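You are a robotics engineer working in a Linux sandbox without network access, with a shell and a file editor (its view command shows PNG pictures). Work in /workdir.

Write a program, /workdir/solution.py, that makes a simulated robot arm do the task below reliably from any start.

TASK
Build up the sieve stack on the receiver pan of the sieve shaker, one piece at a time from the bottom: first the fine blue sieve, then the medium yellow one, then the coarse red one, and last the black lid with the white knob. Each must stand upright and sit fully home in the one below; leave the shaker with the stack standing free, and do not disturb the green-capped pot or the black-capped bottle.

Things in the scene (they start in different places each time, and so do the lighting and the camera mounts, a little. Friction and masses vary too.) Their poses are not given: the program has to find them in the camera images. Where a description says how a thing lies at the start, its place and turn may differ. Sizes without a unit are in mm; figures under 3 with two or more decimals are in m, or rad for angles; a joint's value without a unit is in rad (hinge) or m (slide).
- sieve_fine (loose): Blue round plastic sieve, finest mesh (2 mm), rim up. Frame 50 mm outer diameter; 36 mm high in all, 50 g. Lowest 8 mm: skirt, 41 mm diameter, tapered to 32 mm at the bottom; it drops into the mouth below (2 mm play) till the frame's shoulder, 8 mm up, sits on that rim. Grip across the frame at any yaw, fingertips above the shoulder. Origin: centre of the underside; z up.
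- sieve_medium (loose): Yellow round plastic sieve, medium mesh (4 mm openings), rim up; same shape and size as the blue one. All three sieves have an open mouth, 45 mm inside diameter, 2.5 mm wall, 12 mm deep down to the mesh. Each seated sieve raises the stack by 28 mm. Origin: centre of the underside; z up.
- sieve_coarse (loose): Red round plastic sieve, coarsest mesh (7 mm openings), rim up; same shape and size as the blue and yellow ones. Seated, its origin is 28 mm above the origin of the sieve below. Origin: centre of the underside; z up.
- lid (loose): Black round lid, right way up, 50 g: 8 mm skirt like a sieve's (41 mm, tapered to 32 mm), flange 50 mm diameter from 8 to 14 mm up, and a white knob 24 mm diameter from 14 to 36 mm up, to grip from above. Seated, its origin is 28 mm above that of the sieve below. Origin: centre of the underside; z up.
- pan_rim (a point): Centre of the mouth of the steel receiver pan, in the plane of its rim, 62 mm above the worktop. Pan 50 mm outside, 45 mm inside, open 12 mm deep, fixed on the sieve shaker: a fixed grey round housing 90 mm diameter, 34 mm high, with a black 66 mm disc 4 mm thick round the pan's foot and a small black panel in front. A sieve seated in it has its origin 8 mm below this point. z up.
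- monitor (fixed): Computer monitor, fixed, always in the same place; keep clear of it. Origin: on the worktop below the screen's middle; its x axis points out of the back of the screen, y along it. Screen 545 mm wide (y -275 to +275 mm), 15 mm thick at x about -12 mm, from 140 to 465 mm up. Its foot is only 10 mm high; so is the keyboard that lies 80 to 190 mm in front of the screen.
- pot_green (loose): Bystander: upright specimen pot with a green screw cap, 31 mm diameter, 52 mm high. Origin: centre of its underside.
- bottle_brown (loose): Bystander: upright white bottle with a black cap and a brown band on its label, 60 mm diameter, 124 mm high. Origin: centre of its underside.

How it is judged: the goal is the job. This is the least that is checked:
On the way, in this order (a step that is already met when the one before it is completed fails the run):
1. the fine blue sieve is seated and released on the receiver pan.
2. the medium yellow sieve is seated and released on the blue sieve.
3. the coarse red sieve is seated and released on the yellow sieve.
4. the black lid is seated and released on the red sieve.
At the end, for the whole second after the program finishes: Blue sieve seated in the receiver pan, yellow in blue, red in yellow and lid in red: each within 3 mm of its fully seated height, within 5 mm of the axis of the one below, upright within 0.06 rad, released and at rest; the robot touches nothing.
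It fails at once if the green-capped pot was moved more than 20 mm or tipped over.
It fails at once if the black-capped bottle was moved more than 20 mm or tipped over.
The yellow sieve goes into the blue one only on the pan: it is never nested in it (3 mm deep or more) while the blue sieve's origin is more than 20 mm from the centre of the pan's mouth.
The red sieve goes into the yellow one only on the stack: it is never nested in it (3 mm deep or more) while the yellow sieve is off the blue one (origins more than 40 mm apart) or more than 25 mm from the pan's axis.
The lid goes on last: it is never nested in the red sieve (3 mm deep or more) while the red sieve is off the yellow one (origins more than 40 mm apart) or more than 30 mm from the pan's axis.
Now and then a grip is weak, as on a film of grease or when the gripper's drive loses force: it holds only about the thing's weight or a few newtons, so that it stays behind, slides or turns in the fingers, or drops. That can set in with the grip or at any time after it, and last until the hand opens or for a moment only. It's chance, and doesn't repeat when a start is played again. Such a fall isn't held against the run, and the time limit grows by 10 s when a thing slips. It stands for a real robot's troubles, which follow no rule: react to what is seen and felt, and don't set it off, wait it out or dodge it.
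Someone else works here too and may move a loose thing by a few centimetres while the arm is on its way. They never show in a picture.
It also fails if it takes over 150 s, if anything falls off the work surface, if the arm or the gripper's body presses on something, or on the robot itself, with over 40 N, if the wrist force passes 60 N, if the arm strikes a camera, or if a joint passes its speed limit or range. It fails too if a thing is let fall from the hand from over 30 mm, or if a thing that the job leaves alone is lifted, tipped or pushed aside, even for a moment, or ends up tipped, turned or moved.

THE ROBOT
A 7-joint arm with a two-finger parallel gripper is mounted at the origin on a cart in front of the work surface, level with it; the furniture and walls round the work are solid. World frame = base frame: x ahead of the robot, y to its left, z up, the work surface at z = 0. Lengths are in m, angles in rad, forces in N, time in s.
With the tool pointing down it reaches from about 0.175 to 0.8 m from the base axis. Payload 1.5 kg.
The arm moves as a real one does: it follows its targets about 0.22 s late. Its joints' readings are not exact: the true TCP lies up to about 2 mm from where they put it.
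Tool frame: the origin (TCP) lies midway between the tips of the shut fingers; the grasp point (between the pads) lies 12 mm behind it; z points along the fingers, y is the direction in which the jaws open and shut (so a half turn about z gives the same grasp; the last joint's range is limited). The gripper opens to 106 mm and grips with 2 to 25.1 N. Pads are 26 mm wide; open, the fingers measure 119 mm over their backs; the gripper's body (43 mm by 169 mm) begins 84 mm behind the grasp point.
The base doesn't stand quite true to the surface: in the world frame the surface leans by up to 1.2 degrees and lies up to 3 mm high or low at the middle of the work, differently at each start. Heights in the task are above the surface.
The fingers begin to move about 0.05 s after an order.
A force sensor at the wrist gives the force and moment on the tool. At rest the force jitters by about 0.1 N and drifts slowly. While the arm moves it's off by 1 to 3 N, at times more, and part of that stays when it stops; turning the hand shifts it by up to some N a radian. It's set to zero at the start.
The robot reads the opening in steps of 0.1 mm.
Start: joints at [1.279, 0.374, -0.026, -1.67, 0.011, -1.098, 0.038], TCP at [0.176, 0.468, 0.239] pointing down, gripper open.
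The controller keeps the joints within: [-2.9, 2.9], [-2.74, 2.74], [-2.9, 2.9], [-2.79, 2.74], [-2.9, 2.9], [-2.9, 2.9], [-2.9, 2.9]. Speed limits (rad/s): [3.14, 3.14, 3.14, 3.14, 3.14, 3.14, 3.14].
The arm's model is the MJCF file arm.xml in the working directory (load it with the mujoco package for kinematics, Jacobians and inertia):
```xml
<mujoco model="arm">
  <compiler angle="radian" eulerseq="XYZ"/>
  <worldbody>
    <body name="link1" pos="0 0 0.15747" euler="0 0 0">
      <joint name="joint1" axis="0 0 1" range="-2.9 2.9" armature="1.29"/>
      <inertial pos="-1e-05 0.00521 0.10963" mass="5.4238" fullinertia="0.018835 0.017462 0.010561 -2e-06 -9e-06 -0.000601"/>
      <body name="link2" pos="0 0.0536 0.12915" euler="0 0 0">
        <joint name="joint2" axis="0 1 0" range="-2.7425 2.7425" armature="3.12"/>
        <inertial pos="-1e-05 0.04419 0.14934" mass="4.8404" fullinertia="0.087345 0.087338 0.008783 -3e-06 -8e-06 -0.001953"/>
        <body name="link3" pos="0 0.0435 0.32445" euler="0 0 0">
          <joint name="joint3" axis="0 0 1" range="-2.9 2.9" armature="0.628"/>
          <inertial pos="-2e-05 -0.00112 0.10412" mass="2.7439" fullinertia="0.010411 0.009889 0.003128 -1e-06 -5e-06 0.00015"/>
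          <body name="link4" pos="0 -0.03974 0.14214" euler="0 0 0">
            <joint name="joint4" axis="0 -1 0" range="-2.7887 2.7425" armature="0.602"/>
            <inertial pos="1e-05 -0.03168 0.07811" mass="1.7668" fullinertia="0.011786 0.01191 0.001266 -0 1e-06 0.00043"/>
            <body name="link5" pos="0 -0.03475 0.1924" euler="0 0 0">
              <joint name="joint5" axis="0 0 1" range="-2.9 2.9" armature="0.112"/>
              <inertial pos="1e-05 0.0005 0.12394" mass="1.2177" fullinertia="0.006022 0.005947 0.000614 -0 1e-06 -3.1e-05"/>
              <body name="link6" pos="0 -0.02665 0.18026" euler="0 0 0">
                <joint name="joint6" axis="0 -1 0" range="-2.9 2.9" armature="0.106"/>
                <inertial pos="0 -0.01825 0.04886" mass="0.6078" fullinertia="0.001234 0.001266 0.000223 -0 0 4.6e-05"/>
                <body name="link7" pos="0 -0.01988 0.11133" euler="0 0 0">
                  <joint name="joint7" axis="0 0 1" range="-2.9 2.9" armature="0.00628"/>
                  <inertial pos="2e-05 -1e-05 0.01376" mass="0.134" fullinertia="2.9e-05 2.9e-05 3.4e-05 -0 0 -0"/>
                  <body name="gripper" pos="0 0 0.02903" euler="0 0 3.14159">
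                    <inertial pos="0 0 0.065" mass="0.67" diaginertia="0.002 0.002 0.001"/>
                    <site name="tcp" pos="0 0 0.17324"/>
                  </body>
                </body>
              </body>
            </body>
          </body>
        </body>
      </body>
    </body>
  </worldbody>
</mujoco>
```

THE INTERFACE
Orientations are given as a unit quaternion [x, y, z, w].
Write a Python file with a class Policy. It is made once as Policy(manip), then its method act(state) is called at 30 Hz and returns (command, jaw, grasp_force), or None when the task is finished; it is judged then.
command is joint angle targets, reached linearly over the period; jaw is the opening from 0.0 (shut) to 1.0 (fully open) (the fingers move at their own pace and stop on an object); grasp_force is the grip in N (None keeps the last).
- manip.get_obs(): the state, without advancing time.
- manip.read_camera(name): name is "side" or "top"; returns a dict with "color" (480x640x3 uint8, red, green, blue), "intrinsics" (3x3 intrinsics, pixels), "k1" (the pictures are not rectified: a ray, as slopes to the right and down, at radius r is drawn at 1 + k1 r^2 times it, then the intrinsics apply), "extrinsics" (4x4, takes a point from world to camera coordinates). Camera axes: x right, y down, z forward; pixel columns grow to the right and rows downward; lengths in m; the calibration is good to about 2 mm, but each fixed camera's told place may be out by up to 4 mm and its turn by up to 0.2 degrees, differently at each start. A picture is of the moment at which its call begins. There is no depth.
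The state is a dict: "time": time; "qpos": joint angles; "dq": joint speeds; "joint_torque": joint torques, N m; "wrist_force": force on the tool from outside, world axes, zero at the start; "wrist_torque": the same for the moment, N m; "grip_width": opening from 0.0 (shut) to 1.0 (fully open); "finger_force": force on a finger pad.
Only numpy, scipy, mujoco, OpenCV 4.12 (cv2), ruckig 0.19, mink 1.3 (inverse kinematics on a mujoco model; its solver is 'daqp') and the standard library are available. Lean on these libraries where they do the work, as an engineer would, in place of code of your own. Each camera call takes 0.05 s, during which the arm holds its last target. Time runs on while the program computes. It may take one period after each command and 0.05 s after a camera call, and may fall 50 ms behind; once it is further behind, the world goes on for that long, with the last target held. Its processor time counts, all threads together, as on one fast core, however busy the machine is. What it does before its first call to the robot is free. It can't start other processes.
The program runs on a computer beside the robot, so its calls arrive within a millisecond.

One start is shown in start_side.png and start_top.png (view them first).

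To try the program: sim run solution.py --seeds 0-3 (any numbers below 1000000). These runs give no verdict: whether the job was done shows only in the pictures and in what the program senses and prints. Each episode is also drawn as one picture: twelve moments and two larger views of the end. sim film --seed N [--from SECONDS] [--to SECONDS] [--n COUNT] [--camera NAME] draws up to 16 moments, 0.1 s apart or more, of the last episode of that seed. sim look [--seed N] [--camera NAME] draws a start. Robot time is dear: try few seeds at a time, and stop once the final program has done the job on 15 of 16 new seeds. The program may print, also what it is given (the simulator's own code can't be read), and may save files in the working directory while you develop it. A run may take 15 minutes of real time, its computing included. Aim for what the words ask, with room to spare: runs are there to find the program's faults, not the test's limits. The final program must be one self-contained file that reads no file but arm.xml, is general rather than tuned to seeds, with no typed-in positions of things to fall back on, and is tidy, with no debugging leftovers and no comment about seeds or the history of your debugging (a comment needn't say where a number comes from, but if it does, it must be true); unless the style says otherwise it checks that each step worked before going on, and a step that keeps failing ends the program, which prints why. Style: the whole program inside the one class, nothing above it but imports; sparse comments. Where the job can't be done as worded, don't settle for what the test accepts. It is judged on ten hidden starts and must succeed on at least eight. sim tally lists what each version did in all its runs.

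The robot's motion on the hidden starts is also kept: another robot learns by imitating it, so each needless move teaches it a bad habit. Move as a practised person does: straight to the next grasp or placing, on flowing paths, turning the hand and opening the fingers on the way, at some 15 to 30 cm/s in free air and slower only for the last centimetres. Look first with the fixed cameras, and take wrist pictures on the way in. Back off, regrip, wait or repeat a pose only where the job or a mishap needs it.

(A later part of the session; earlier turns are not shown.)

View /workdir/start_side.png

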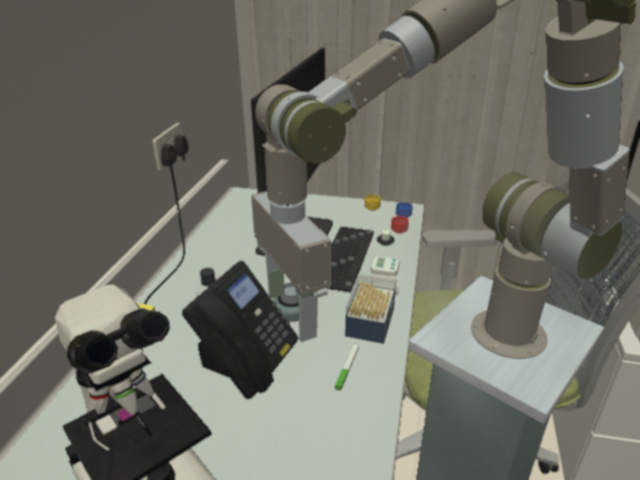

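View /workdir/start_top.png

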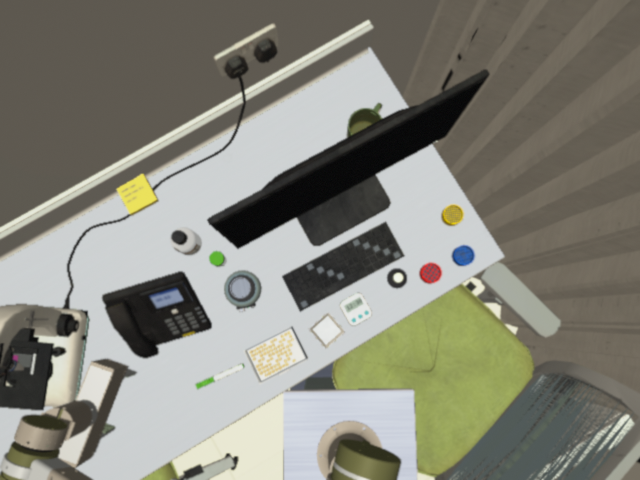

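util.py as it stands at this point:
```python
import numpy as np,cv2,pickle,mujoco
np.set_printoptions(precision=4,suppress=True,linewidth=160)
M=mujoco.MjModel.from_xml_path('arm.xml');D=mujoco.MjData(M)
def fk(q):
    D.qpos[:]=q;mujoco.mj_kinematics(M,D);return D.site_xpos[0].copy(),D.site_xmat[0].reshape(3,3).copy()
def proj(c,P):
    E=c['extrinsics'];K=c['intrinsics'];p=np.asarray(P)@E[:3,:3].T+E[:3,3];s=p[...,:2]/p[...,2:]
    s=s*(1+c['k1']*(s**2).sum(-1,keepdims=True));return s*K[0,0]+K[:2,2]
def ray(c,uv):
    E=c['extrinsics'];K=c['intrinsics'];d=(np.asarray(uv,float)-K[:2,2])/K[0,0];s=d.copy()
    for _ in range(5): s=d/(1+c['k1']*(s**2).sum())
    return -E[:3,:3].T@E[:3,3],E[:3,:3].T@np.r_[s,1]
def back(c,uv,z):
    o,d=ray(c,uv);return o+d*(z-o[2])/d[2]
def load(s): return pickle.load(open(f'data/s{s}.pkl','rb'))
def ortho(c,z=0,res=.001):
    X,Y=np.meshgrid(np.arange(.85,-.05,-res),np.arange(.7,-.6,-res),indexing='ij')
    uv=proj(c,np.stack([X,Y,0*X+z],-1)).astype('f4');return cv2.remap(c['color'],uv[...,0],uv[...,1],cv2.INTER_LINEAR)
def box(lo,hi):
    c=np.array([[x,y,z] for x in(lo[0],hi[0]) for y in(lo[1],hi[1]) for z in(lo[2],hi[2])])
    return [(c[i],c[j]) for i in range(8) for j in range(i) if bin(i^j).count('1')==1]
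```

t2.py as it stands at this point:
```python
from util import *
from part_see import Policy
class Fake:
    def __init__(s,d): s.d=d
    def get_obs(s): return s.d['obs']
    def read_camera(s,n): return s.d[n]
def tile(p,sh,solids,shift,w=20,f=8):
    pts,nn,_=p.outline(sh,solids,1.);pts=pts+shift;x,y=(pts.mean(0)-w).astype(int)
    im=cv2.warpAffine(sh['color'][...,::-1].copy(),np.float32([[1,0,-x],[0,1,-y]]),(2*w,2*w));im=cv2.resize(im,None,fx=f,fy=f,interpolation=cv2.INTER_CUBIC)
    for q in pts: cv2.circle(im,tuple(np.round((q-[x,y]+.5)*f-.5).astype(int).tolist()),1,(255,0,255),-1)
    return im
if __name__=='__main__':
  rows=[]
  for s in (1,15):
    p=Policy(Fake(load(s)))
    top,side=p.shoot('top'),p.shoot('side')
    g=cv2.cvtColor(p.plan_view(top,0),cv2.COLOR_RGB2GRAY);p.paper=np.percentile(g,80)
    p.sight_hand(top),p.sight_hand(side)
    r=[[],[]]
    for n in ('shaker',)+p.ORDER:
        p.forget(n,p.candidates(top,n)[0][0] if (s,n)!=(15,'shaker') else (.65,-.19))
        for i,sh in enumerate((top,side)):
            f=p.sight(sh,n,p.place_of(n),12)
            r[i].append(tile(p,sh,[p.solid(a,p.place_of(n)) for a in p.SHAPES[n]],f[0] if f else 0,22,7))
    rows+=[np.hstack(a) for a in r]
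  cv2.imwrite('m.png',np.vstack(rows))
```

```bash
cd /workdir; cat > solution.py <<'E'
import cv2
import mink
import mujoco
import numpy as np
from scipy.spatial.transform import Rotation


class Policy:
    """Stacks three sieves and a lid on the shaker's pan. Things are located by fitting their
    outlines in the two cameras, whose poses are corrected from sightings of the gripper."""

    ORDER = ("blue", "yellow", "red", "lid")
    # Round things as lists of convex parts, each a list of (radius, height) circles.
    SIEVE = [[(.016, 0), (.025, .008), (.025, .036)]]
    SHAPES = {"blue": SIEVE, "yellow": SIEVE, "red": SIEVE,
              "lid": [[(.012, .036)], [(.016, 0), (.025, .008), (.025, .014)]],
              "shaker": [[(.025, .038), (.025, .062)], [(.033, .034), (.033, .038)],
                         [(.043, 0), (.045, .004), (.045, .025), (.039, .034)]]}
    BYSTANDERS = {"pot": (.016, .052), "bottle": (.03, .124)}
    # Per part, the RGB weights of a channel in which it is brighter than its surroundings.
    GREY = np.ones(3) / 3
    CHANNELS = {"blue": [(-1, 0, .4)], "yellow": [(0, .4, -1)], "red": [(.4, -1, 0)],
                "lid": [GREY, -GREY], "shaker": [GREY, -GREY, -GREY]}
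    HUES = {"blue": 110, "yellow": 25, "red": 0, "pot": 50}
    # Bulk of the arm as (body, end, end, radius) cylinders.
    LINKS = [("gripper", (0, 0, -.12), (0, 0, 0), .028), ("link6", (0, -.038, 0), (0, .064, 0), .038),
             ("link5", (0, 0, 0), (0, 0, .18), .033), ("link4", (0, -.035, 0), (0, -.035, .2), .044),
             ("link4", (0, -.06, 0), (0, .09, 0), .056), ("link3", (0, 0, -.3), (0, 0, .14), .066)]
    # Estimator state: two camera pose errors, the worktop plane, then each thing's x and y.
    SLOT = {"top": 0, "side": 6, "plane": 12, "shaker": 15, "blue": 17, "yellow": 19, "red": 21, "lid": 23}
    CELL = .003
    OPEN = .106
    BEHIND = .012
    PERIOD = 1 / 30
    GRIP = 15.
    CRUISE = .28
    BLEND = np.bartlett(13)[1:-1] / 6
    UP = np.array([0., 0., 1.])

    class Stop(Exception):
        pass

    def __init__(self, manip):
        cv2.setNumThreads(1)
        self.manip = manip
        self.model = mujoco.MjModel.from_xml_path("arm.xml")
        self.data = mujoco.MjData(self.model)
        self.arm = mink.Configuration(self.model)
        self.tool_task = mink.FrameTask("tcp", "site", position_cost=1, orientation_cost=.3)
        self.posture_task = mink.PostureTask(self.model, cost=[0, 0, .02, 0, 0, 0, 0])
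        self.posture_task.set_target(np.zeros(7))
        self.limits = [mink.ConfigurationLimit(self.model)]
        self.x = np.zeros(25)
        self.cov = np.diag(np.square([.003] * 3 + [.002] * 3 + [.003] * 3 + [.002] * 3
                                     + [.003, .012, .012] + [.05] * 10))
        self.grid = np.stack(np.meshgrid(np.arange(.1, .8, self.CELL), np.arange(-.55, .6, self.CELL),
                                         indexing="ij"), -1)
        self.level = 0
        self.bystanders = {}
        self.held = None
        self.gap = self.OPEN
        self.script = self.run()

    def act(self, state):
        self.state = state
        try:
            return next(self.script, None)
        except self.Stop as reason:
            print(f"Stopped: {reason}")
            return None

    def note(self, text):
        print(f"{self.state['time']:5.1f} s: {text}")

    # ---------------------------------------------------------------- the job

    def run(self):
        self.arm.update(self.state["qpos"])
        point, axes = self.hand(self.state["qpos"])
        self.halt(np.r_[point, np.arctan2(axes[1, 1], axes[0, 1]), 0])
        self.survey()
        failures = dict.fromkeys(self.ORDER, 0)
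        while self.level < len(self.ORDER):
            name = self.ORDER[self.level]
            trouble = (yield from self.pick(name)) or (yield from self.place(name))
            if trouble:
                self.note(f"{name}: {trouble}")
                failures[name] += 1
                yield from self.let_go()
                if failures[name] > 4:
                    raise self.Stop(f"{name} keeps failing: {trouble}")
                yield from self.recover(name)
            else:
                self.level += 1
                self.note(f"{name} is seated")
        yield from self.follow()
        yield from self.wait(.3)

    def survey(self):
        top, side = self.shoot("top"), self.shoot("side")
        self.paper = float(np.percentile(cv2.cvtColor(self.plan_view(top, 0), cv2.COLOR_RGB2GRAY), 80))
        self.sight_hand(top)
        self.sight_hand(side)
        self.screen = self.find_screen(top)
        for name in self.BYSTANDERS:
            self.bystanders[name] = self.candidates(top, name)[0]
        for name in ("shaker",) + self.ORDER:
            for xy in self.candidates(top, name):
                self.forget(name, xy)
                if self.track(top, name, 4):
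                    break
            else:
                raise self.Stop(f"cannot find {name} in the top picture")
        for name in ("shaker",) + self.ORDER:
            self.track(side, name, 4)
        self.view_direction = np.arctan2(*(self.place_of("shaker") - side["eye"])[1::-1])
        self.map_clutter(top)

    def pick(self, name):
        """Grasp a piece, following it if it is moved. Returns what went wrong, if anything."""
        width, height = (.024, .031) if name == "lid" else (.05, .027)
        self.gap = max(width + .026, min(self.gap, .056))
        checks = [.16, 0] if self.level == 0 else [0]
        for _ in range(4):
            aim = self.place_of(name)
            yaw, tilt, self.place_yaw = self.choose_grasp(name, aim + height * self.UP, height)
            goal = np.r_[aim + height * self.UP, yaw, tilt]
            hover = .036 + self.BEHIND + .036 - height
            self.travel(goal, hover, self.BEHIND, name)
            self.route += [(self.raised(goal, .026), .11), (goal, .055)]
            moved = False
            for distance in checks:
                yield from self.approach(goal, hover - .004, distance)
                seen = self.look(name, ("top", "side") if distance else ("side",))
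                if seen is False:
                    self.halt(self.pose)
                    return "not where it was"
                change = self.place_of(name) + height * self.UP - goal[:3]
                moved = np.linalg.norm(change[:2]) > (.012 if distance else .006)
                if moved:
                    self.note(f"{name} has moved {np.linalg.norm(change) * 1000:.0f} mm")
                    checks = [0]
                    if not distance:
                        self.halt(self.pose)
                    break
                goal = self.nudge(goal, change)
            if not moved:
                break
        else:
            return "keeps moving"

        rest = self.state["wrist_force"]
        while self.route or self.point()[2] > goal[2] + .003:
            yield from self.tick()
            if self.state["wrist_force"][2] - rest[2] > 7:
                self.halt(np.r_[self.point() + .004 * self.UP, self.pose[3:]])
                return "a finger landed on something"
        opening, self.gap = self.gap, 0
        for _ in range(20):
            yield from self.tick()
            if self.state["finger_force"] > .5 * self.GRIP:
                break
        yield from self.tick()
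        if abs(self.state["grip_width"] * self.OPEN - width) > .003:
            self.gap = opening
            return "the grasp missed"

        point, axes = self.hand(self.state["qpos"])
        self.centre_between_jaws(name, point, axes[:, 1])
        self.look(name, ("side",))
        self.held = {"width": width, "opening": opening, "origin": (self.place_of(name) - point) @ axes,
                     "axis": self.upright() @ axes}
        self.dbg("grasp", self.place_of(name) - point)
        return None

    def place(self, name):
        """Carry the held piece to the stack and seat it. Returns what went wrong, if anything."""
        angles = np.array([self.place_yaw, self.lead[4]])

        def seating_pose():
            return np.r_[self.seat(self.level) - self.axes_of(*angles) @ self.held["origin"], angles]

        goal = seating_pose()
        self.travel(goal, .04, goal[2] - self.seat(self.level)[2], name)
        self.route += self.insertion(goal)
        yield from self.approach(goal, .036, 0)
        if self.dropped():
            return "fell from the hand"
        shot = self.shoot("side")
        self.sight_hand(shot)
        self.track(shot, "shaker", 3)
        self.sight_held(shot, name)
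        change = (seating_pose() - goal)[:3]
        self.dbg("gate", change)
        if np.linalg.norm(change) > .003:
            goal = seating_pose()
            self.halt(self.pose)
            self.route = [(self.raised(goal, max(.024, self.pose[2] - goal[2])), .05)] + self.insertion(goal)
        else:
            goal = self.nudge(goal, change)

        for _ in range(4):
            push = yield from self.press(goal)
            if self.dropped():
                return "fell from the hand"
            high = self.point()[2] - goal[2]
            self.dbg("touch", self.point() - goal[:3], push)
            if push is not None and abs(high) < .003:
                break
            shot = self.shoot("side")
            if self.seen_seated(shot, self.level):
                break
            self.sight_held(shot, name)
            sideways = np.linalg.norm(push[:2]) if push is not None else 0
            if sideways > 1.5:
                self.x[self.SLOT["shaker"]:][:2] += .002 * push[:2] / sideways
            goal = seating_pose()
            self.route = [(self.raised(goal, .016), .05)] + self.insertion(goal)
            yield from self.wait(.5)
        else:
            return "does not go home"

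        yield from self.let_go()
        if self.seen_seated(self.look_round(), self.level) is False:
            return "is not seen seated"
        return None

    def insertion(self, goal):
        return [(self.raised(goal, .016), .07), (self.raised(goal, .005), .03), (self.raised(goal, -.006), .012)]

    def press(self, goal):
        """Go on down until the piece meets resistance, and return that force."""
        forces = [self.state["wrist_force"]]
        while (self.route or self.point()[2] > goal[2] - .0045) and not self.dropped():
            yield from self.tick()
            push = self.state["wrist_force"] - np.median(forces, 0)
            if push[2] > 2.5 and self.point()[2] < goal[2] + .02:
                self.halt(np.r_[self.pose[:2], self.point()[2], self.pose[3:]])
                yield from self.wait(.1)
                return self.state["wrist_force"] - np.median(forces, 0)
            forces = forces[-14:] + [self.state["wrist_force"]]
        self.halt(self.pose)
        return None

    def let_go(self):
        """Open the fingers and start straight up; returns with the fingertips clear of the piece."""
        if self.held:
            self.gap = self.held["opening"]
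            self.held = None
            yield from self.wait(.1)
        start = self.point()[2]
        self.route = [(self.raised(self.lead, .05), .14)]
        while self.route:
            yield from self.tick()

    def look_round(self):
        shot = self.shoot("side")
        self.sight_hand(shot)
        for name in self.ORDER[self.level + 1:]:
            self.track(shot, name, 3) or self.search(shot, name)
        return shot

    def recover(self, name):
        yield from self.follow()
        yield from self.wait(.4)
        self.shoot("top"), self.shoot("side")
        self.travel(np.r_[.3, .03, .2, self.lead[3], 0], 0, self.BEHIND, name)
        yield from self.follow()
        yield from self.wait(.4)
        top, side = self.shoot("top"), self.shoot("side")
        for xy in self.candidates(top, name):
            self.forget(name, xy)
            if self.track(top, name, 4) and self.track(side, name, 4):
                return
        raise self.Stop("lost")

    def dbg(self, *a):
        print("   %.2f" % self.state["time"], *a)

    def dropped(self):
        return self.held is not None and self.state["grip_width"] * self.OPEN < self.held["width"] - .005

    # ---------------------------------------------------------------- planning

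    def obstacles(self, but):
        """Upright cylinders as (x, y, radius, top)."""
        things = [(self.place_of(name), .025, .036) for name in self.ORDER[self.level:] if name != but]
        things += [(self.place_of("shaker"), .053, .036), (self.place_of("shaker"), .025, .062 + .028 * self.level)]
        things += [(xy, *self.BYSTANDERS[name]) for name, xy in self.bystanders.items()]
        return np.array([(*at[:2], radius, self.worktop(at) + height) for at, radius, height in things])

    def screen_gap(self, point, yaw, tilt):
        """Distance from the screen to the gripper's body and the wrist."""
        normal, offset = self.screen
        lean = np.moveaxis(np.einsum("...ij,i->...j", self.axes_of(yaw, tilt)[..., :2, :], normal), -1, 0)
        body = .0215 * np.abs(lean[0]) + .0845 * np.abs(lean[1]) + np.maximum(-.09 * lean[2], -.16 * lean[2])
        turn = np.arctan2(normal[1], normal[0]) - np.arctan2(point[1], point[0])
        wrist = -.3 * lean[2] + .038 * abs(np.cos(turn)) + .084 * max(np.sin(turn), 0)
        return offset - normal @ point[:2] - np.maximum(body, wrist)

    def hand_gap(self, point, yaw, tilt, but):
        """Distance from the open fingers and the gripper's body to the things standing round."""
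        x, y, radius, top = self.obstacles(but).T
        axes = self.axes_of(yaw, tilt)
        gaps = []
        for back, half_width, inner, outer in ((-self.BEHIND, .013, self.gap / 2, self.gap / 2 + .007),
                                               (.02, .013, self.gap / 2, self.gap / 2 + .007),
                                               (.084, .0215, 0, .0845)):
            centre = point - back * axes[..., 2]
            dx, dy = x - centre[..., :1], y - centre[..., 1:2]
            along = np.abs(dx * np.cos(yaw)[..., None] + dy * np.sin(yaw)[..., None])
            across = np.abs(dy * np.cos(yaw)[..., None] - dx * np.sin(yaw)[..., None])
            flat = np.hypot(np.abs(along - np.clip(along, inner, outer)), np.maximum(across - half_width, 0))
            above = centre[..., 2:] - half_width * np.abs(np.sin(tilt))[..., None] - top
            gaps.append(np.maximum(flat - radius, above).min(-1))
        return np.min(gaps, 0)

    def choose_grasp(self, name, point, height):
        """Jaw headings for picking and placing, and the hand's tilt, for clearance and little turning."""
        def crowding(gap, wanted):
            return 10 * np.maximum(1 - gap / wanted, 0) ** 2

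        def wrist_angle(at, yaw):
            return np.arctan2(at[1], at[0]) - yaw - np.pi / 2

        steps = np.radians(np.arange(-120, 121, 6))
        first, second, tilt = np.meshgrid(steps, steps, np.radians(np.arange(-15, 16, 3)),
                                          indexing="ij", sparse=True)
        pick = self.lead[3] + first + 0 * tilt
        place = self.lead[3] + second + 0 * tilt
        seat = self.seat(self.level) + height * self.UP
        cost = .3 * first ** 2 + .4 * (second - first) ** 2 + 3 * np.abs(tilt)
        cost = cost + crowding(self.hand_gap(point, pick, tilt + 0 * pick, name), .018)
        for at, yaw in ((point, pick), (seat, place)):
            cost = cost + crowding(self.screen_gap(at, yaw, tilt + 0 * yaw), .03)
            cost = cost + 1e3 * (np.abs(wrist_angle(at, yaw)) > 2.5) + .3 * np.sin(yaw - self.view_direction) ** 2
        for share in (.25, .5, .75):
            yaw = pick + share * (place - pick)
            cost = cost + crowding(self.screen_gap(point + share * (seat - point), yaw, tilt + 0 * yaw), .02)
        for side in (-1, 1):
            finger = point[:2] + side * (self.gap / 2 + .004) * np.stack([np.cos(pick), np.sin(pick)], -1)
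            cell = np.clip(np.round((finger - self.grid[0, 0]) / self.CELL), 0, np.array(self.clutter.shape) - 1)
            cost = cost + .08 * crowding(self.clutter[cell[..., 0].astype(int), cell[..., 1].astype(int)], .018)
        i, j, k = np.unravel_index(cost.argmin(), cost.shape)
        self.dbg("plan", name, np.degrees([pick[i, 0, k], tilt[0, 0, k], place[0, j, k]]).round(), "cost %.2f" % cost.min(),
                 self.hand_gap(point, pick[i, 0, k], tilt[0, 0, k], name).round(3),
                 self.screen_gap(point, pick[i, 0, k], tilt[0, 0, k]).round(3), self.screen_gap(seat, place[0, j, k], tilt[0, 0, k]).round(3))
        return pick[i, 0, k], tilt[0, 0, k], place[0, j, k]

    def travel(self, goal, hover, hang, but):
        """Route to `hover` above the goal: straight in plan, and pulled taut over what stands between."""
        start = self.lead
        share = np.linspace(0, 1, 41)
        poses = start + share[:, None] * (goal - start)
        things = self.obstacles(but)
        near = np.linalg.norm(poses[:, None, :2] - things[:, :2], axis=-1) < things[:, 2] + .055
        height = np.where(near, things[:, 3] + .022, self.worktop(poses.T)[:, None] + .055).max(1) + hang
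        height[0] = max(height[0], start[2])
        height[-1] = max(height[-1], goal[2] + hover)
        poses[:, 2] = height
        self.route = [(np.r_[start[:2], height[0], start[3:]], .18)]
        i = 0
        while i < len(share) - 1:
            slopes = (height[i + 1:] - height[i]) / (share[i + 1:] - share[i])
            i += 1 + np.flatnonzero(slopes > slopes.max() - 1e-6)[-1]
            self.route.append((poses[i], self.CRUISE))
        self.route.append((self.raised(goal, hover), .2))

    # ---------------------------------------------------------------- motion
    # A pose is the grasp point, the heading of the jaw axis and the hand's tilt about that axis.

    @staticmethod
    def axes_of(yaw, tilt):
        jaw = np.stack([np.cos(yaw), np.sin(yaw), 0 * yaw], -1)
        across = np.stack([-np.sin(yaw), np.cos(yaw), 0 * yaw], -1)
        along = np.sin(tilt)[..., None] * across - np.cos(tilt)[..., None] * np.array([0, 0, 1])
        return np.stack([np.cross(jaw, along), jaw, along], -1)

    @staticmethod
    def raised(pose, height):
        return pose + [0, 0, height, 0, 0]

    def point(self):
        return self.hand(self.state["qpos"])[0]

    def halt(self, pose):
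        self.route = []
        self.lead = np.array(pose)
        self.pose = np.array(pose)
        self.trail = np.tile(pose, (len(self.BLEND), 1))

    def nudge(self, goal, change):
        change = np.r_[change, 0, 0]
        self.lead = self.lead + change
        self.route = [(pose + change, speed) for pose, speed in self.route]
        return goal + change

    def tick(self):
        """One control period: a lead point runs along the route and is smoothed into the target."""
        if self.state["time"] > 145:
            raise self.Stop("out of time")
        time = self.PERIOD
        while self.route and time > 0:
            goal, speed = self.route[0]
            step = goal - self.lead
            needed = max(np.linalg.norm(step[:3]) / speed, abs(step[3]) / 1.3, abs(step[4]) / .7, 1e-9)
            self.lead = self.lead + step * min(time / needed, 1)
            if needed <= time:
                self.route.pop(0)
            time -= needed
        self.trail = np.vstack([self.trail[1:], self.lead])
        self.pose = self.BLEND @ self.trail
        axes = self.axes_of(self.pose[3], self.pose[4])
        self.tool_task.set_target(mink.SE3.from_rotation_and_translation(
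            mink.SO3.from_matrix(axes), self.pose[:3] + self.BEHIND * axes[:, 2]))
        for _ in range(2):
            rate = mink.solve_ik(self.arm, [self.tool_task, self.posture_task], 1, "daqp", 1e-5, limits=self.limits)
            self.arm.integrate_inplace(rate / max(np.abs(rate).max() / .038, 1), 1)
        yield self.arm.q, float(np.clip(self.gap / self.OPEN, 0, 1)), self.GRIP

    def wait(self, seconds):
        for _ in range(round(seconds / self.PERIOD)):
            yield from self.tick()

    def follow(self):
        while self.route or np.abs(self.pose - self.lead).max() > 1e-6:
            yield from self.tick()

    def approach(self, goal, height, distance):
        """Go on until the hand is `distance` short of the goal in plan or, if that is 0, `height` above it."""
        while self.route and not self.dropped():
            away = self.point() - goal[:3]
            if np.linalg.norm(away[:2]) < max(distance, .015) and (distance or away[2] < height):
                return
            yield from self.tick()
        if self.dropped():
            self.route = []

    # ---------------------------------------------------------------- geometry

    def hand(self, qpos):
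        """Grasp point and tool axes; leaves self.data posed at qpos."""
        self.data.qpos[:] = qpos
        mujoco.mj_kinematics(self.model, self.data)
        axes = self.data.site_xmat[0].reshape(3, 3).copy()
        return self.data.site_xpos[0] - self.BEHIND * axes[:, 2], axes

    @staticmethod
    def solid(circles, origin, axis):
        axis = axis / np.linalg.norm(axis)
        u = np.cross(axis, np.eye(3)[np.abs(axis).argmin()])
        u /= np.linalg.norm(u)
        angle = np.linspace(0, 2 * np.pi, 32, endpoint=False)[:, None]
        ring = np.cos(angle) * u + np.sin(angle) * np.cross(axis, u)
        return np.vstack([origin + r * ring + h * axis for r, h in circles])

    def solids(self, name, origin, axis):
        return [self.solid(part, origin, axis) for part in self.SHAPES[name]]

    def robot_solids(self, state):
        """The gripper's body and two fingers, and the arm's links."""
        point, axes = self.hand(state["qpos"])
        gap = state["grip_width"] * self.OPEN / 2
        corners = np.array([(a, b, c) for a in (0, 1) for b in (0, 1) for c in (0, 1)])
        boxes = [((-.0215, -.0845, -.161), (.0215, .0845, -.091)),
                 ((-.013, gap, -.091), (.013, gap + .0065, self.BEHIND)),
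                 ((-.013, -gap - .0065, -.091), (.013, -gap, self.BEHIND))]
        gripper = [point + np.where(corners, hi, lo) @ axes.T for lo, hi in boxes]
        links = []
        for name, a, b, radius in self.LINKS:
            body = self.data.body(name)
            a, b = body.xpos + np.array([a, b]) @ body.xmat.reshape(3, 3).T
            links.append(self.solid([(radius, 0), (radius, np.linalg.norm(b - a))], a, b - a))
        return gripper, links

    def worktop(self, xy):
        height, slope_x, slope_y = self.x[12:15]
        return height + slope_x * (xy[0] - .45) + slope_y * xy[1]

    def upright(self):
        return np.r_[-self.x[13:15], 1]

    def place_of(self, name):
        xy = self.x[self.SLOT[name]:][:2]
        return np.r_[xy, self.worktop(xy)]

    def seat(self, level):
        return self.place_of("shaker") + (.054 + .028 * level) * self.upright()

    # ---------------------------------------------------------------- estimation

    def fuse(self, shot, point, fit, name=None):
        """Kalman update from one sighting, of the hand if there is no name."""
        shift, info, _ = fit
        rates = self.pixel_rates(shot, point)
        jacobian = np.zeros((2, len(self.x)))
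        slot = self.SLOT[shot["name"]]
        jacobian[:, slot:slot + 6] = np.c_[rates, np.cross(point - shot["eye"], rates)]
        if name:
            jacobian[:, 12:15] = np.outer(rates[:, 2], [1, point[0] - .45, point[1]])
            jacobian[:, self.SLOT[name]:self.SLOT[name] + 2] = rates[:, :2]
        noise = .25 * np.linalg.inv(info + 1e-3 * np.eye(2)) + (.25 if name else .3) ** 2 * np.eye(2)
        spread = jacobian @ self.cov @ jacobian.T + noise
        if shift @ np.linalg.solve(spread, shift) > 16:
            return False
        gain = np.linalg.solve(spread, jacobian @ self.cov).T
        self.x += gain @ shift
        self.cov -= gain @ spread @ gain.T
        return True

    def reset(self, name, xy, free, spread):
        """Replace a thing's position in the directions that the projector `free` spans."""
        slot = slice(self.SLOT[name], self.SLOT[name] + 2)
        self.x[slot] += free @ (xy - self.x[slot])
        keep = np.eye(len(self.x))
        keep[slot, slot] -= free
        self.cov = keep @ self.cov @ keep.T
        self.cov[slot, slot] += spread ** 2 * free

    def forget(self, name, xy):
        self.reset(name, xy, np.eye(2), .05)

    def centre_between_jaws(self, name, point, jaw):
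        self.reset(name, point[:2], np.outer(jaw[:2], jaw[:2]), .0005)

    def look(self, name, cameras):
        """Update a piece's place. True if it is seen, False if it is gone, None if it is hidden."""
        seen = []
        for camera in cameras:
            shot = self.shoot(camera)
            self.sight_hand(shot)
            found = self.track(shot, name, 3)
            seen.append(found or self.search(shot, name) or found)
        self.dbg("look", name, cameras, seen, self.place_of(name))
        return True if any(seen) else False if False in seen else None

    def track(self, shot, name, reach):
        fit = self.sight(shot, name, self.place_of(name), self.upright(), reach)
        return fit and bool(fit[2] > .65) and self.fuse(shot, self.place_of(name), fit, name)

    def search(self, shot, name):
        """Look for a piece standing within some centimetres of where it was."""
        place = self.place_of(name)
        fit = self.sight(shot, name, place, self.upright(), 26)
        if not fit or fit[2] < .7 or np.linalg.eigvalsh(fit[1])[0] < 2:
            return False
        before = self.x.copy(), self.cov.copy()
        self.forget(name, place[:2] + np.linalg.solve(self.pixel_rates(shot, place)[:, :2], fit[0]))
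        if self.track(shot, name, 3):
            self.dbg("search found", name, self.place_of(name) - place, fit[2])
            return True
        self.x, self.cov = before
        return False

    def sight_hand(self, shot):
        """Correct the camera's pose from where it sees the gripper."""
        fit = self.match(shot, shot["gripper"], None, self.cover(shot, shot["links"]), 6, 2.5)
        ok = fit and fit[2] > .55 and self.fuse(shot, np.vstack(shot["gripper"]).mean(0), fit)
        self.dbg("hand", shot["name"], fit and (fit[0].round(2), round(fit[2], 2)), ok)

    def sight_held(self, shot, name):
        """Update where the piece lies between the fingers."""
        point, axes = shot["hand"]
        origin = point + axes @ self.held["origin"]
        fit = self.sight(shot, name, origin, axes @ self.held["axis"], 8)
        self.dbg("held", fit and (fit[0].round(2), round(fit[2], 2), np.linalg.eigvalsh(fit[1])))
        if fit and fit[2] > .65:
            rates = self.pixel_rates(shot, origin) @ axes[:, ::2]
            prior = np.diag(np.square([.001, .001] if np.linalg.norm(fit[0]) < 1 else [.003, .01]))
            noise = .25 * np.linalg.inv(fit[1] + 1e-3 * np.eye(2)) + .3 ** 2 * np.eye(2)
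            self.held["origin"][::2] += prior @ rates.T @ np.linalg.solve(rates @ prior @ rates.T + noise, fit[0])

    def seen_seated(self, shot, level):
        """Whether a level's piece is seen in its seat; None if the view is blocked."""
        seat = self.seat(level)
        below = [self.solid([(.025, .001), (.025, -.02)], seat, self.upright())]
        fit = self.sight(shot, self.ORDER[level], seat, self.upright(), 4)
        self.dbg("seated?", fit and (fit[0].round(2), round(fit[2], 2), np.linalg.eigvalsh(fit[1])))
        if fit is None:
            return None
        scale = np.linalg.norm(self.pixel_rates(shot, seat)[0])
        return bool(fit[2] > .55 and np.all(np.abs(fit[0]) / scale < (.006, .004)))

    # ---------------------------------------------------------------- vision

    def shoot(self, camera):
        state = self.manip.get_obs()
        shot = dict(self.manip.read_camera(camera), name=camera, hand=self.hand(state["qpos"]))
        shot["eye"] = -shot["extrinsics"][:3, :3].T @ shot["extrinsics"][:3, 3]
        (body, *fingers), shot["links"] = self.robot_solids(state)
        shot["gripper"] = [body] + sorted(fingers, key=lambda finger: np.linalg.norm(finger.mean(0) - shot["eye"]))
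        return shot

    def project(self, shot, points):
        error = self.x[self.SLOT[shot["name"]]:][:6]
        turn = shot["extrinsics"][:3, :3] @ Rotation.from_rotvec(error[3:]).as_matrix()
        local = (points + error[:3] - shot["eye"]) @ turn.T
        slope = local[..., :2] / np.maximum(local[..., 2:], .05)
        slope = slope * (1 + shot["k1"] * np.minimum((slope ** 2).sum(-1, keepdims=True), 1))
        return slope * np.diag(shot["intrinsics"])[:2] + shot["intrinsics"][:2, 2]

    def pixel_rates(self, shot, point):
        pixels = self.project(shot, point + np.vstack([np.zeros(3), 1e-4 * np.eye(3)]))
        return (pixels[1:] - pixels[0]).T / 1e-4

    def hull(self, shot, solid):
        return cv2.convexHull(self.project(shot, solid).astype(np.float32))[:, 0]

    def cover(self, shot, solids):
        mask = np.zeros(shot["color"].shape[:2], np.uint8)
        for solid in solids:
            cv2.fillConvexPoly(mask, np.round(self.hull(shot, solid) * 8).astype(np.int32), 1, shift=3)
        return cv2.dilate(mask, np.ones((3, 3), np.uint8))

    def sight(self, shot, name, origin, axis, reach):
        """Match a thing's outline, leaving out what the robot and the other things hide."""
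        around = shot["gripper"][1:] + self.solids("shaker", self.place_of("shaker"), self.upright()) * (
            name != "shaker")
        for level, other in enumerate(self.ORDER):
            if other != name and not (self.held and level == self.level):
                at = self.seat(level) if level < self.level else self.place_of(other)
                around += self.solids(other, at, self.upright())
        towards = (shot["eye"] - origin)[:2] / np.linalg.norm((shot["eye"] - origin)[:2])
        front = [solid for solid in around if (solid.mean(0) - origin)[:2] @ towards > -.01
                 and (solid[:, 2].max() > origin[2] + .012 or np.linalg.norm((solid.mean(0) - origin)[:2]) > .03)]
        hidden = self.cover(shot, shot["gripper"][:1] + shot["links"] + front)
        return self.match(shot, self.solids(name, origin, axis), self.CHANNELS[name], hidden, reach)

    def outline(self, shot, solids, spacing):
        """Points and inward normals of the parts' outlines; earlier parts hide later ones."""
        points, normals, parts, hulls = [], [], [], []
        for part, solid in enumerate(solids):
            hull = self.hull(shot, solid).astype(float)
            sides = np.roll(hull, -1, 0) - hull
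            length = np.linalg.norm(sides, axis=1) + 1e-9
            inward = np.c_[-sides[:, 1], sides[:, 0]] / length[:, None]
            ends = np.cumsum(length)
            along = np.arange(spacing / 2, ends[-1], spacing)
            side = np.searchsorted(ends, along)
            p = hull[side] + sides[side] * (1 - (ends[side] - along) / length[side])[:, None]
            keep = np.ones(len(p), bool)
            for corners, directions in hulls:
                keep &= ((p[:, None] - corners) * directions).sum(-1).min(1) < -1.2
            hulls.append((hull, inward))
            points.append(p[keep])
            normals.append(inward[side][keep])
            parts.append(np.full(keep.sum(), part))
        return np.vstack(points), np.vstack(normals), np.concatenate(parts)

    def match(self, shot, solids, channels, hidden, reach, spacing=1.2):
        """Slide an outline over the picture, up to `reach` pixels. Returns the shift, its information
        matrix and the share of the visible outline that lies on edges; None if too little is visible."""
        points, normals, parts = self.outline(shot, solids, spacing)
        low = np.floor(points.min(0)).astype(int) - reach - 6
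        size = tuple(np.ceil(points.max(0)).astype(int) + reach + 7 - low)
        crop = np.float32([[1, 0, -low[0]], [0, 1, -low[1]]])
        image = cv2.warpAffine(shot["color"], crop, size, flags=cv2.INTER_NEAREST).astype(np.float32)
        image = (image / self.paper) ** 2.2 * 200  # blurred edges keep their place only in linear light
        seen = cv2.warpAffine(1 - hidden, crop, size, flags=cv2.INTER_NEAREST)
        slopes = [cv2.Sobel(image, cv2.CV_32F, *d, scale=1 / 8) for d in ((1, 0), (0, 1))]
        points = points - low

        def strength(where, interpolation):
            u, v = where.astype(np.float32).transpose(2, 0, 1).copy()
            gx, gy = (cv2.remap(slope, u, v, interpolation) for slope in slopes)
            rise = gx * normals[:, :1, None] + gy * normals[:, 1:, None]
            visible = cv2.remap(seen, u, v, cv2.INTER_NEAREST)
            if channels is None:
                return np.abs(rise).mean(-1), visible
            return np.maximum(np.einsum("ijk,ik->ij", rise, np.array(channels, float)[parts]), 0), visible

        steps = np.arange(-reach, reach + 1)
        shifts = np.stack(np.meshgrid(steps, steps), -1).reshape(-1, 2)
        edge, visible = strength(points[:, None] + shifts, cv2.INTER_NEAREST)
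        score = (edge / (edge + 12) * visible).sum(0) / (visible.sum(0) + .3 * len(points))
        shift = shifts[score.argmax()].astype(float)
        across = np.linspace(-1.5, 1.5, 7)
        rows = np.arange(len(points))
        for _ in range(3):
            edge, visible = strength((points + shift)[:, None] + across[:, None] * normals[:, None], cv2.INTER_CUBIC)
            peak = edge.argmax(1)
            inner = np.clip(peak, 1, 5)
            a, b, c = (edge[rows, inner + k] for k in (-1, 0, 1))
            visible = visible[:, 3] > 0
            good = visible & (peak == inner) & (b > 3)
            miss = np.where(good, across[inner] + .25 * (c - a) / np.maximum(2 * b - a - c, 1e-6), 0)
            weight = good * np.minimum(b / 12, 1) / (1 + (miss / .5) ** 2)
            info = (normals.T * weight) @ normals
            shift += np.linalg.solve(info + .1 * np.eye(2), normals.T @ (weight * miss))
        if visible.sum() < max(12, .2 * len(points)):
            return None
        return shift, info, (good & (np.abs(miss) < .8)).sum() / visible.sum()

    def plan_view(self, shot, height):
        points = np.dstack([self.grid, np.full(self.grid.shape[:2], height)])
        return cv2.remap(shot["color"], self.project(shot, points).astype(np.float32), None, cv2.INTER_LINEAR)

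    def plan_grey(self, shot, height):
        return cv2.cvtColor(self.plan_view(shot, height), cv2.COLOR_RGB2GRAY) / self.paper

    def ring_mean(self, image, inner, outer):
        steps = np.arange(-int(outer / self.CELL), int(outer / self.CELL) + 1) * self.CELL
        radius = np.hypot(*np.meshgrid(steps, steps))
        kernel = ((radius >= inner) & (radius <= outer)).astype(np.float32)
        return cv2.filter2D(image.astype(np.float32), -1, kernel / kernel.sum())

    def candidates(self, shot, name):
        """The likeliest places of a thing in the top picture, best first."""
        ring = self.ring_mean
        if name == "lid":
            knob, flange = self.plan_grey(shot, .036) > .7, self.plan_grey(shot, .014) < .55
            score = ring(knob, 0, .008) * ring(flange, .016, .022) * (1.3 - ring(flange, .029, .034))
        elif name == "shaker":
            pan, disc = self.plan_grey(shot, .062), self.plan_grey(shot, .036)
            score = (np.clip(ring(pan, 0, .019) - ring(disc, .026, .032), 0, .25)
                     * ring(disc < .85, .026, .042) ** 2 * ring(disc > .88, .053, .06))
        elif name == "bottle":
            cap, bare = self.plan_grey(shot, .124) < .5, self.plan_grey(shot, 0) > .85
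            score = ring(cap, 0, .012) * ring(~cap, .02, .028) * (.5 + ring(bare, .05, .07))
        else:
            radius, height = self.BYSTANDERS.get(name, (.025, .025))
            hue, saturation, value = cv2.split(cv2.cvtColor(self.plan_view(shot, height), cv2.COLOR_RGB2HSV))
            tint = (np.abs((hue - (self.HUES[name] - 90.)) % 180 - 90) < 9) & (saturation > 80) & (value > 50)
            score = ring(tint, 0, radius) - ring(tint, radius + .006, radius + .014)
        found = []
        for _ in range(3):
            row, column = np.unravel_index(score.argmax(), score.shape)
            found.append(self.grid[row, column])
            cv2.circle(score, (int(column), int(row)), 8, -1, -1)
        return found

    def map_clutter(self, shot):
        """Distance to the nearest thing on the worktop other than the pieces."""
        bare = np.abs(self.plan_grey(shot, .02) - 1) < .2
        for name in self.ORDER:
            bare |= np.linalg.norm(self.grid - self.place_of(name)[:2], axis=-1) < .036
        self.clutter = cv2.distanceTransform(bare.astype(np.uint8), cv2.DIST_L2, 3) * self.CELL

    def find_screen(self, shot):
        """Plane of the monitor's screen, from its lower edge: the straight edge about half a
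        metre long that has light worktop on the robot's side and dark beyond."""
        grey = self.plan_grey(shot, .14)
        edge = np.zeros(grey.shape, bool)
        edge[1:-2] = (grey[:-3] > .85) & (grey[3:] < .5) & (grey[1:-2] >= .65) & (grey[2:-1] < .65)
        points = self.grid[edge]
        lines = cv2.HoughLines(edge.astype(np.uint8), 1.5, np.pi / 360, 40)
        best = []
        for distance, angle in [] if lines is None else lines[:, 0]:
            normal = np.array([np.sin(angle), np.cos(angle)])
            support = points[np.abs((points - self.grid[0, 0]) @ normal - distance * self.CELL) < .005]
            span = np.ptp(np.percentile(support @ [-normal[1], normal[0]], [4, 96]))
            if .38 < span < .56 and len(support) > len(best):
                best = support
        if not len(best):
            raise self.Stop("cannot find the monitor in the top picture")
        vx, vy, px, py = cv2.fitLine(best.astype(np.float32), cv2.DIST_HUBER, 0, .01, .01).ravel()
        normal = np.array([vy, -vx], float) * np.sign(vy)
        return normal, normal @ [px, py]
E
cat > t5.py <<'E'
from util import *
from t2 import Fake
from solution import Policy
import time
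np.set_printoptions(legacy='1.25')
for s in range(16):
    d=load(s);p=Policy(Fake(d));p.state=d['obs'];print('==',s)
    pt,ax=p.hand(d['obs']['qpos']);p.halt(np.r_[pt,np.arctan2(ax[1,1],ax[0,1]),0]);t=time.time();p.survey();print(time.time()-t,p.screen,p.bystanders)
    for i,n in enumerate(p.ORDER):
        p.level=i;p.gap=.076;t=time.time();y,ti,py=p.choose_grasp(n,p.place_of(n)+[0,0,.027],.027);p.lead[3]=py
    print(time.time()-t)
E
python t5.py
```

```text
== 0
   0.00 hand top (array([-1.62, -2.21]), 0.78) True
   0.00 hand side (array([-1.37,  4.19]), 0.65) True
0.15491724014282227 (array([0.8846, 0.4663]), 0.5393384372888508) {'pot': array([0.466, 0.335]), 'bottle': array([0.577, 0.416])}
   0.00 plan blue [-39.   0. -45.] cost 0.06 0.019 0.177 0.043
   0.00 plan yellow [-51.   0. -51.] cost 0.00 0.045 0.14 0.043
   0.00 plan red [-51.   0. -51.] cost 0.00 0.057 0.142 0.043
   0.00 plan lid [-51.   0. -51.] cost 0.00 0.102 0.059 0.043
0.006451606750488281
== 1
   0.00 hand top (array([-3.29,  0.98]), 0.81) True
   0.00 hand side (array([-0.67, -0.1 ]), 0.61) True
0.1533806324005127 (array([0.8837, 0.4681]), 0.5415478702708949) {'pot': array([0.454, 0.311]), 'bottle': array([0.544, 0.368])}
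   0.00 plan blue [-39.   0. -45.] cost 0.04 0.037 0.18 0.073
   0.00 plan yellow [-45.   0. -45.] cost 0.01 0.034 0.036 0.073
   0.00 plan red [-39.   0. -45.] cost 0.02 0.019 0.117 0.072
   0.00 plan lid [-15.   0. -27.] cost 0.27 0.469 0.138 0.051
0.006455421447753906
== 2
   0.00 hand top (array([-1.64, -1.7 ]), 0.82) True
   0.00 hand side (array([-4.07,  2.44]), 0.77) True
0.1505899429321289 (array([0.8843, 0.4669]), 0.5395931378402619) {'pot': array([0.451, 0.308]), 'bottle': array([0.565, 0.44 ])}
   0.00 plan blue [-39.   3. -45.] cost 0.21 0.024 0.178 0.033
   0.00 plan yellow [-51.   3. -51.] cost 0.16 0.08 0.171 0.033
   0.00 plan red [-51.   3. -51.] cost 0.16 0.084 0.08 0.034
   0.00 plan lid [-45.   3. -51.] cost 0.19 0.057 0.139 0.034
0.006798744201660156
== 3
   0.00 hand top (array([ 0.71, -0.01]), 0.84) True
   0.00 hand side (array([-1.43, -0.54]), 0.68) True
0.16192126274108887 (array([0.8818, 0.4716]), 0.536984353000509) {'pot': array([0.454, 0.338]), 'bottle': array([0.508, 0.428])}
   0.00 plan blue [21.  0. -3.] cost 0.84 0.015 0.131 0.031
   0.00 plan yellow [-27.   0. -33.] cost 0.10 0.074 0.171 0.054
   0.00 plan red [-39.   6. -39.] cost 0.33 0.108 0.032 0.07
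   0.00 plan lid [-45.   0. -45.] cost 0.00 0.409 0.184 0.069
0.006906270980834961
== 4
   0.00 hand top (array([-2.48,  0.43]), 0.81) True
   0.00 hand side (array([-0.78,  0.21]), 0.6) True
0.16455602645874023 (array([0.8683, 0.496 ]), 0.7955605056648354) {'pot': array([0.484, 0.323]), 'bottle': array([0.565, 0.38 ])}
   0.00 plan blue [-39.   0. -45.] cost 0.05 0.027 0.376 0.27
   0.00 plan yellow [-51.   0. -51.] cost 0.00 0.075 0.451 0.269
   0.00 plan red [-51.   0. -51.] cost 0.00 0.122 0.328 0.269
   0.00 plan lid [-51.   0. -51.] cost 0.00 0.119 0.46 0.269
0.0068738460540771484
== 5
   0.00 hand top (array([-1.12, -0.82]), 0.82) True
   0.00 hand side (array([-1.04,  0.94]), 0.6) True
0.16293120384216309 (array([0.8709, 0.4914]), 0.7951109611685405) {'pot': array([0.496, 0.332]), 'bottle': array([0.598, 0.404])}
   0.00 plan blue [ -3.   0. -21.] cost 0.28 0.049 0.424 0.295
   0.00 plan yellow [-39.   0. -45.] cost 0.04 0.051 0.321 0.322
   0.00 plan red [-33.   0. -39.] cost 0.07 0.017 0.407 0.314
   0.00 plan lid [-45.   0. -45.] cost 0.00 0.372 0.419 0.322
0.006822109222412109
== 6
   0.00 hand top (array([-0.41,  0.77]), 0.73) True
   0.00 hand side (array([-1.68, -0.03]), 0.66) True
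0.16486239433288574 (array([0.8823, 0.4707]), 0.5432747756543927) {'pot': array([0.475, 0.305]), 'bottle': array([0.55 , 0.356])}
   0.00 plan blue [-39.   0. -45.] cost 0.06 0.047 0.178 0.053
   0.00 plan yellow [-45.   0. -51.] cost 0.01 0.018 0.162 0.053
   0.00 plan red [-51.   0. -51.] cost 0.00 0.084 0.059 0.053
   0.00 plan lid [-51.   0. -51.] cost 0.80 0.074 0.186 0.053
0.006822824478149414
== 7
   0.00 hand top (array([0.17, 1.47]), 0.79) True
   0.00 hand side (array([-1.91,  2.02]), 0.64) True
0.1671760082244873 (array([0.8671, 0.4982]), 0.7996710223421051) {'pot': array([0.472, 0.332]), 'bottle': array([0.565, 0.437])}
   0.00 plan blue [-63.   0. -57.] cost 0.21 0.018 0.458 0.306
   0.00 plan yellow [-51.   0. -45.] cost 0.01 0.026 0.449 0.3
   0.00 plan red [-45.   0. -45.] cost 0.00 0.019 0.339 0.301
   0.00 plan lid [-45.   0. -45.] cost 0.00 0.343 0.406 0.301
0.006995677947998047
== 8
   0.00 hand top (array([0.  , 0.17]), 0.71) True
   0.00 hand side (array([ 0.82, -0.6 ]), 0.6) True
0.16633057594299316 (array([0.8832, 0.469 ]), 0.5409296724647756) {'pot': array([0.475, 0.311]), 'bottle': array([0.565, 0.41 ])}
   0.00 plan blue [-15.   0. -33.] cost 0.20 0.02 0.156 0.039
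   0.00 plan yellow [-45.   0. -51.] cost 0.03 0.075 0.161 0.039
   0.00 plan red [ -9.   0. -27.] cost 0.46 0.055 0.153 0.039
   0.00 plan lid [-45.   0. -51.] cost 0.04 0.103 0.074 0.039
0.00723719596862793
== 9
   0.00 hand top (array([-1.9 , -2.26]), 0.78) True
   0.00 hand side (array([-2.3 ,  3.47]), 0.63) True
0.1704730987548828 (array([0.8943, 0.4475]), 0.35177251756773603) {'pot': array([0.511, 0.344]), 'bottle': array([0.571, 0.428])}
   0.00 plan blue [-63.  15. -63.] cost 353.37 0.018 0.053 -0.096
   0.00 plan yellow [-63.  15. -63.] cost 460.00 0.036 0.015 -0.097
   0.00 plan red [-63.  15. -63.] cost 1161.14 0.038 -0.083 -0.097
   0.00 plan lid [-63.  15. -63.] cost 743.82 0.449 -0.035 -0.097
0.007114887237548828
== 10
   0.00 hand top (array([-1.7 , -0.57]), 0.84) True
   0.00 hand side (array([-2.95,  2.33]), 0.7) True
0.1663832664489746 (array([0.8846, 0.4664]), 0.5415234404655616) {'pot': array([0.469, 0.326]), 'bottle': array([0.541, 0.389])}
   0.00 plan blue [-81.   9. -63.] cost 1.19 0.018 0.168 0.026
   0.00 plan yellow [-57.  12. -57.] cost 0.64 0.023 0.224 0.041
   0.00 plan red [-51.  12. -51.] cost 0.63 0.092 0.068 0.04
   0.00 plan lid [-51.  12. -51.] cost 0.63 0.107 0.212 0.04
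0.0069806575775146484
== 11
   0.00 hand top (array([-0.6 ,  2.56]), 0.83) True
   0.00 hand side (array([-3.8 , -1.95]), 0.69) True
0.16394710540771484 (array([0.8824, 0.4705]), 0.5381127863049073) {'pot': array([0.469, 0.29 ]), 'bottle': array([0.526, 0.443])}
   0.00 plan blue [-39.   0. -45.] cost 0.06 0.018 0.172 0.062
   0.00 plan yellow [-69.   0. -63.] cost 0.65 0.061 0.191 0.062
   0.00 plan red [-63.   3. -57.] cost 0.21 0.034 0.028 0.078
   0.00 plan lid [-57.   0. -57.] cost 0.00 0.066 0.151 0.062
0.007447719573974609
== 12
   0.00 hand top (array([-2.09, -0.45]), 0.82) True
   0.00 hand side (array([-2.06,  0.54]), 0.66) True
0.1699213981628418 (array([0.8833, 0.4687]), 0.5389469309092331) {'pot': array([0.466, 0.356]), 'bottle': array([0.553, 0.395])}
   0.00 plan blue [-39.   3. -51.] cost 0.21 0.027 0.176 0.03
   0.00 plan yellow [-51.   3. -51.] cost 0.17 0.073 0.195 0.03
   0.00 plan red [-27.   3. -51.] cost 0.39 0.05 0.094 0.03
   0.00 plan lid [-51.   3. -51.] cost 0.17 0.308 0.072 0.03
0.006974935531616211
== 13
   0.00 hand top (array([-1.82, -2.76]), 0.8) True
   0.00 hand side (array([0.78, 0.13]), 0.65) True
0.16599392890930176 (array([0.8834, 0.4686]), 0.5427725195679525) {'pot': array([0.457, 0.296]), 'bottle': array([0.565, 0.362])}
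   0.00 plan blue [-39.   0. -45.] cost 0.04 0.063 0.158 0.074
   0.00 plan yellow [-57.   0. -51.] cost 0.03 0.02 0.167 0.082
   0.00 plan red [-15.   0. -27.] cost 0.28 0.045 0.107 0.053
   0.00 plan lid [-39.   0. -45.] cost 0.03 0.342 0.071 0.073
0.006922721862792969
== 14
   0.00 hand top (array([-3.38,  1.39]), 0.79) True
   0.00 hand side (array([-1.92,  0.95]), 0.66) True
0.16645097732543945 (array([0.8808, 0.4735]), 0.5396530553814892) {'pot': array([0.463, 0.299]), 'bottle': array([0.565, 0.428])}
   0.00 plan blue [-75.   0. -63.] cost 0.38 0.017 0.156 0.064
   0.00 plan yellow [-51.   0. -51.] cost 0.01 0.026 0.194 0.064
   0.00 plan red [-51.   0. -51.] cost 0.00 0.125 0.145 0.064
   0.00 plan lid [-51.  12. -51.] cost 0.63 0.385 0.031 0.083
0.007189512252807617
== 15
   0.00 hand top (array([-1.54, -0.33]), 0.86) True
   0.00 hand side (array([-1.84,  3.15]), 0.69) True
0.16808581352233887 (array([0.8843, 0.467 ]), 0.5397798984384986) {'pot': array([0.487, 0.383]), 'bottle': array([0.589, 0.389])}
   0.00 plan blue [-39.  12. -45.] cost 0.68 0.069 0.232 0.036
   0.00 plan yellow [-51.  12. -51.] cost 0.63 0.029 0.183 0.039
   0.00 plan red [-51.  12. -51.] cost 0.63 0.134 0.069 0.04
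   0.00 plan lid [-15.  12. -39.] cost 1.23 0.128 0.209 0.029
0.006947517395019531
```

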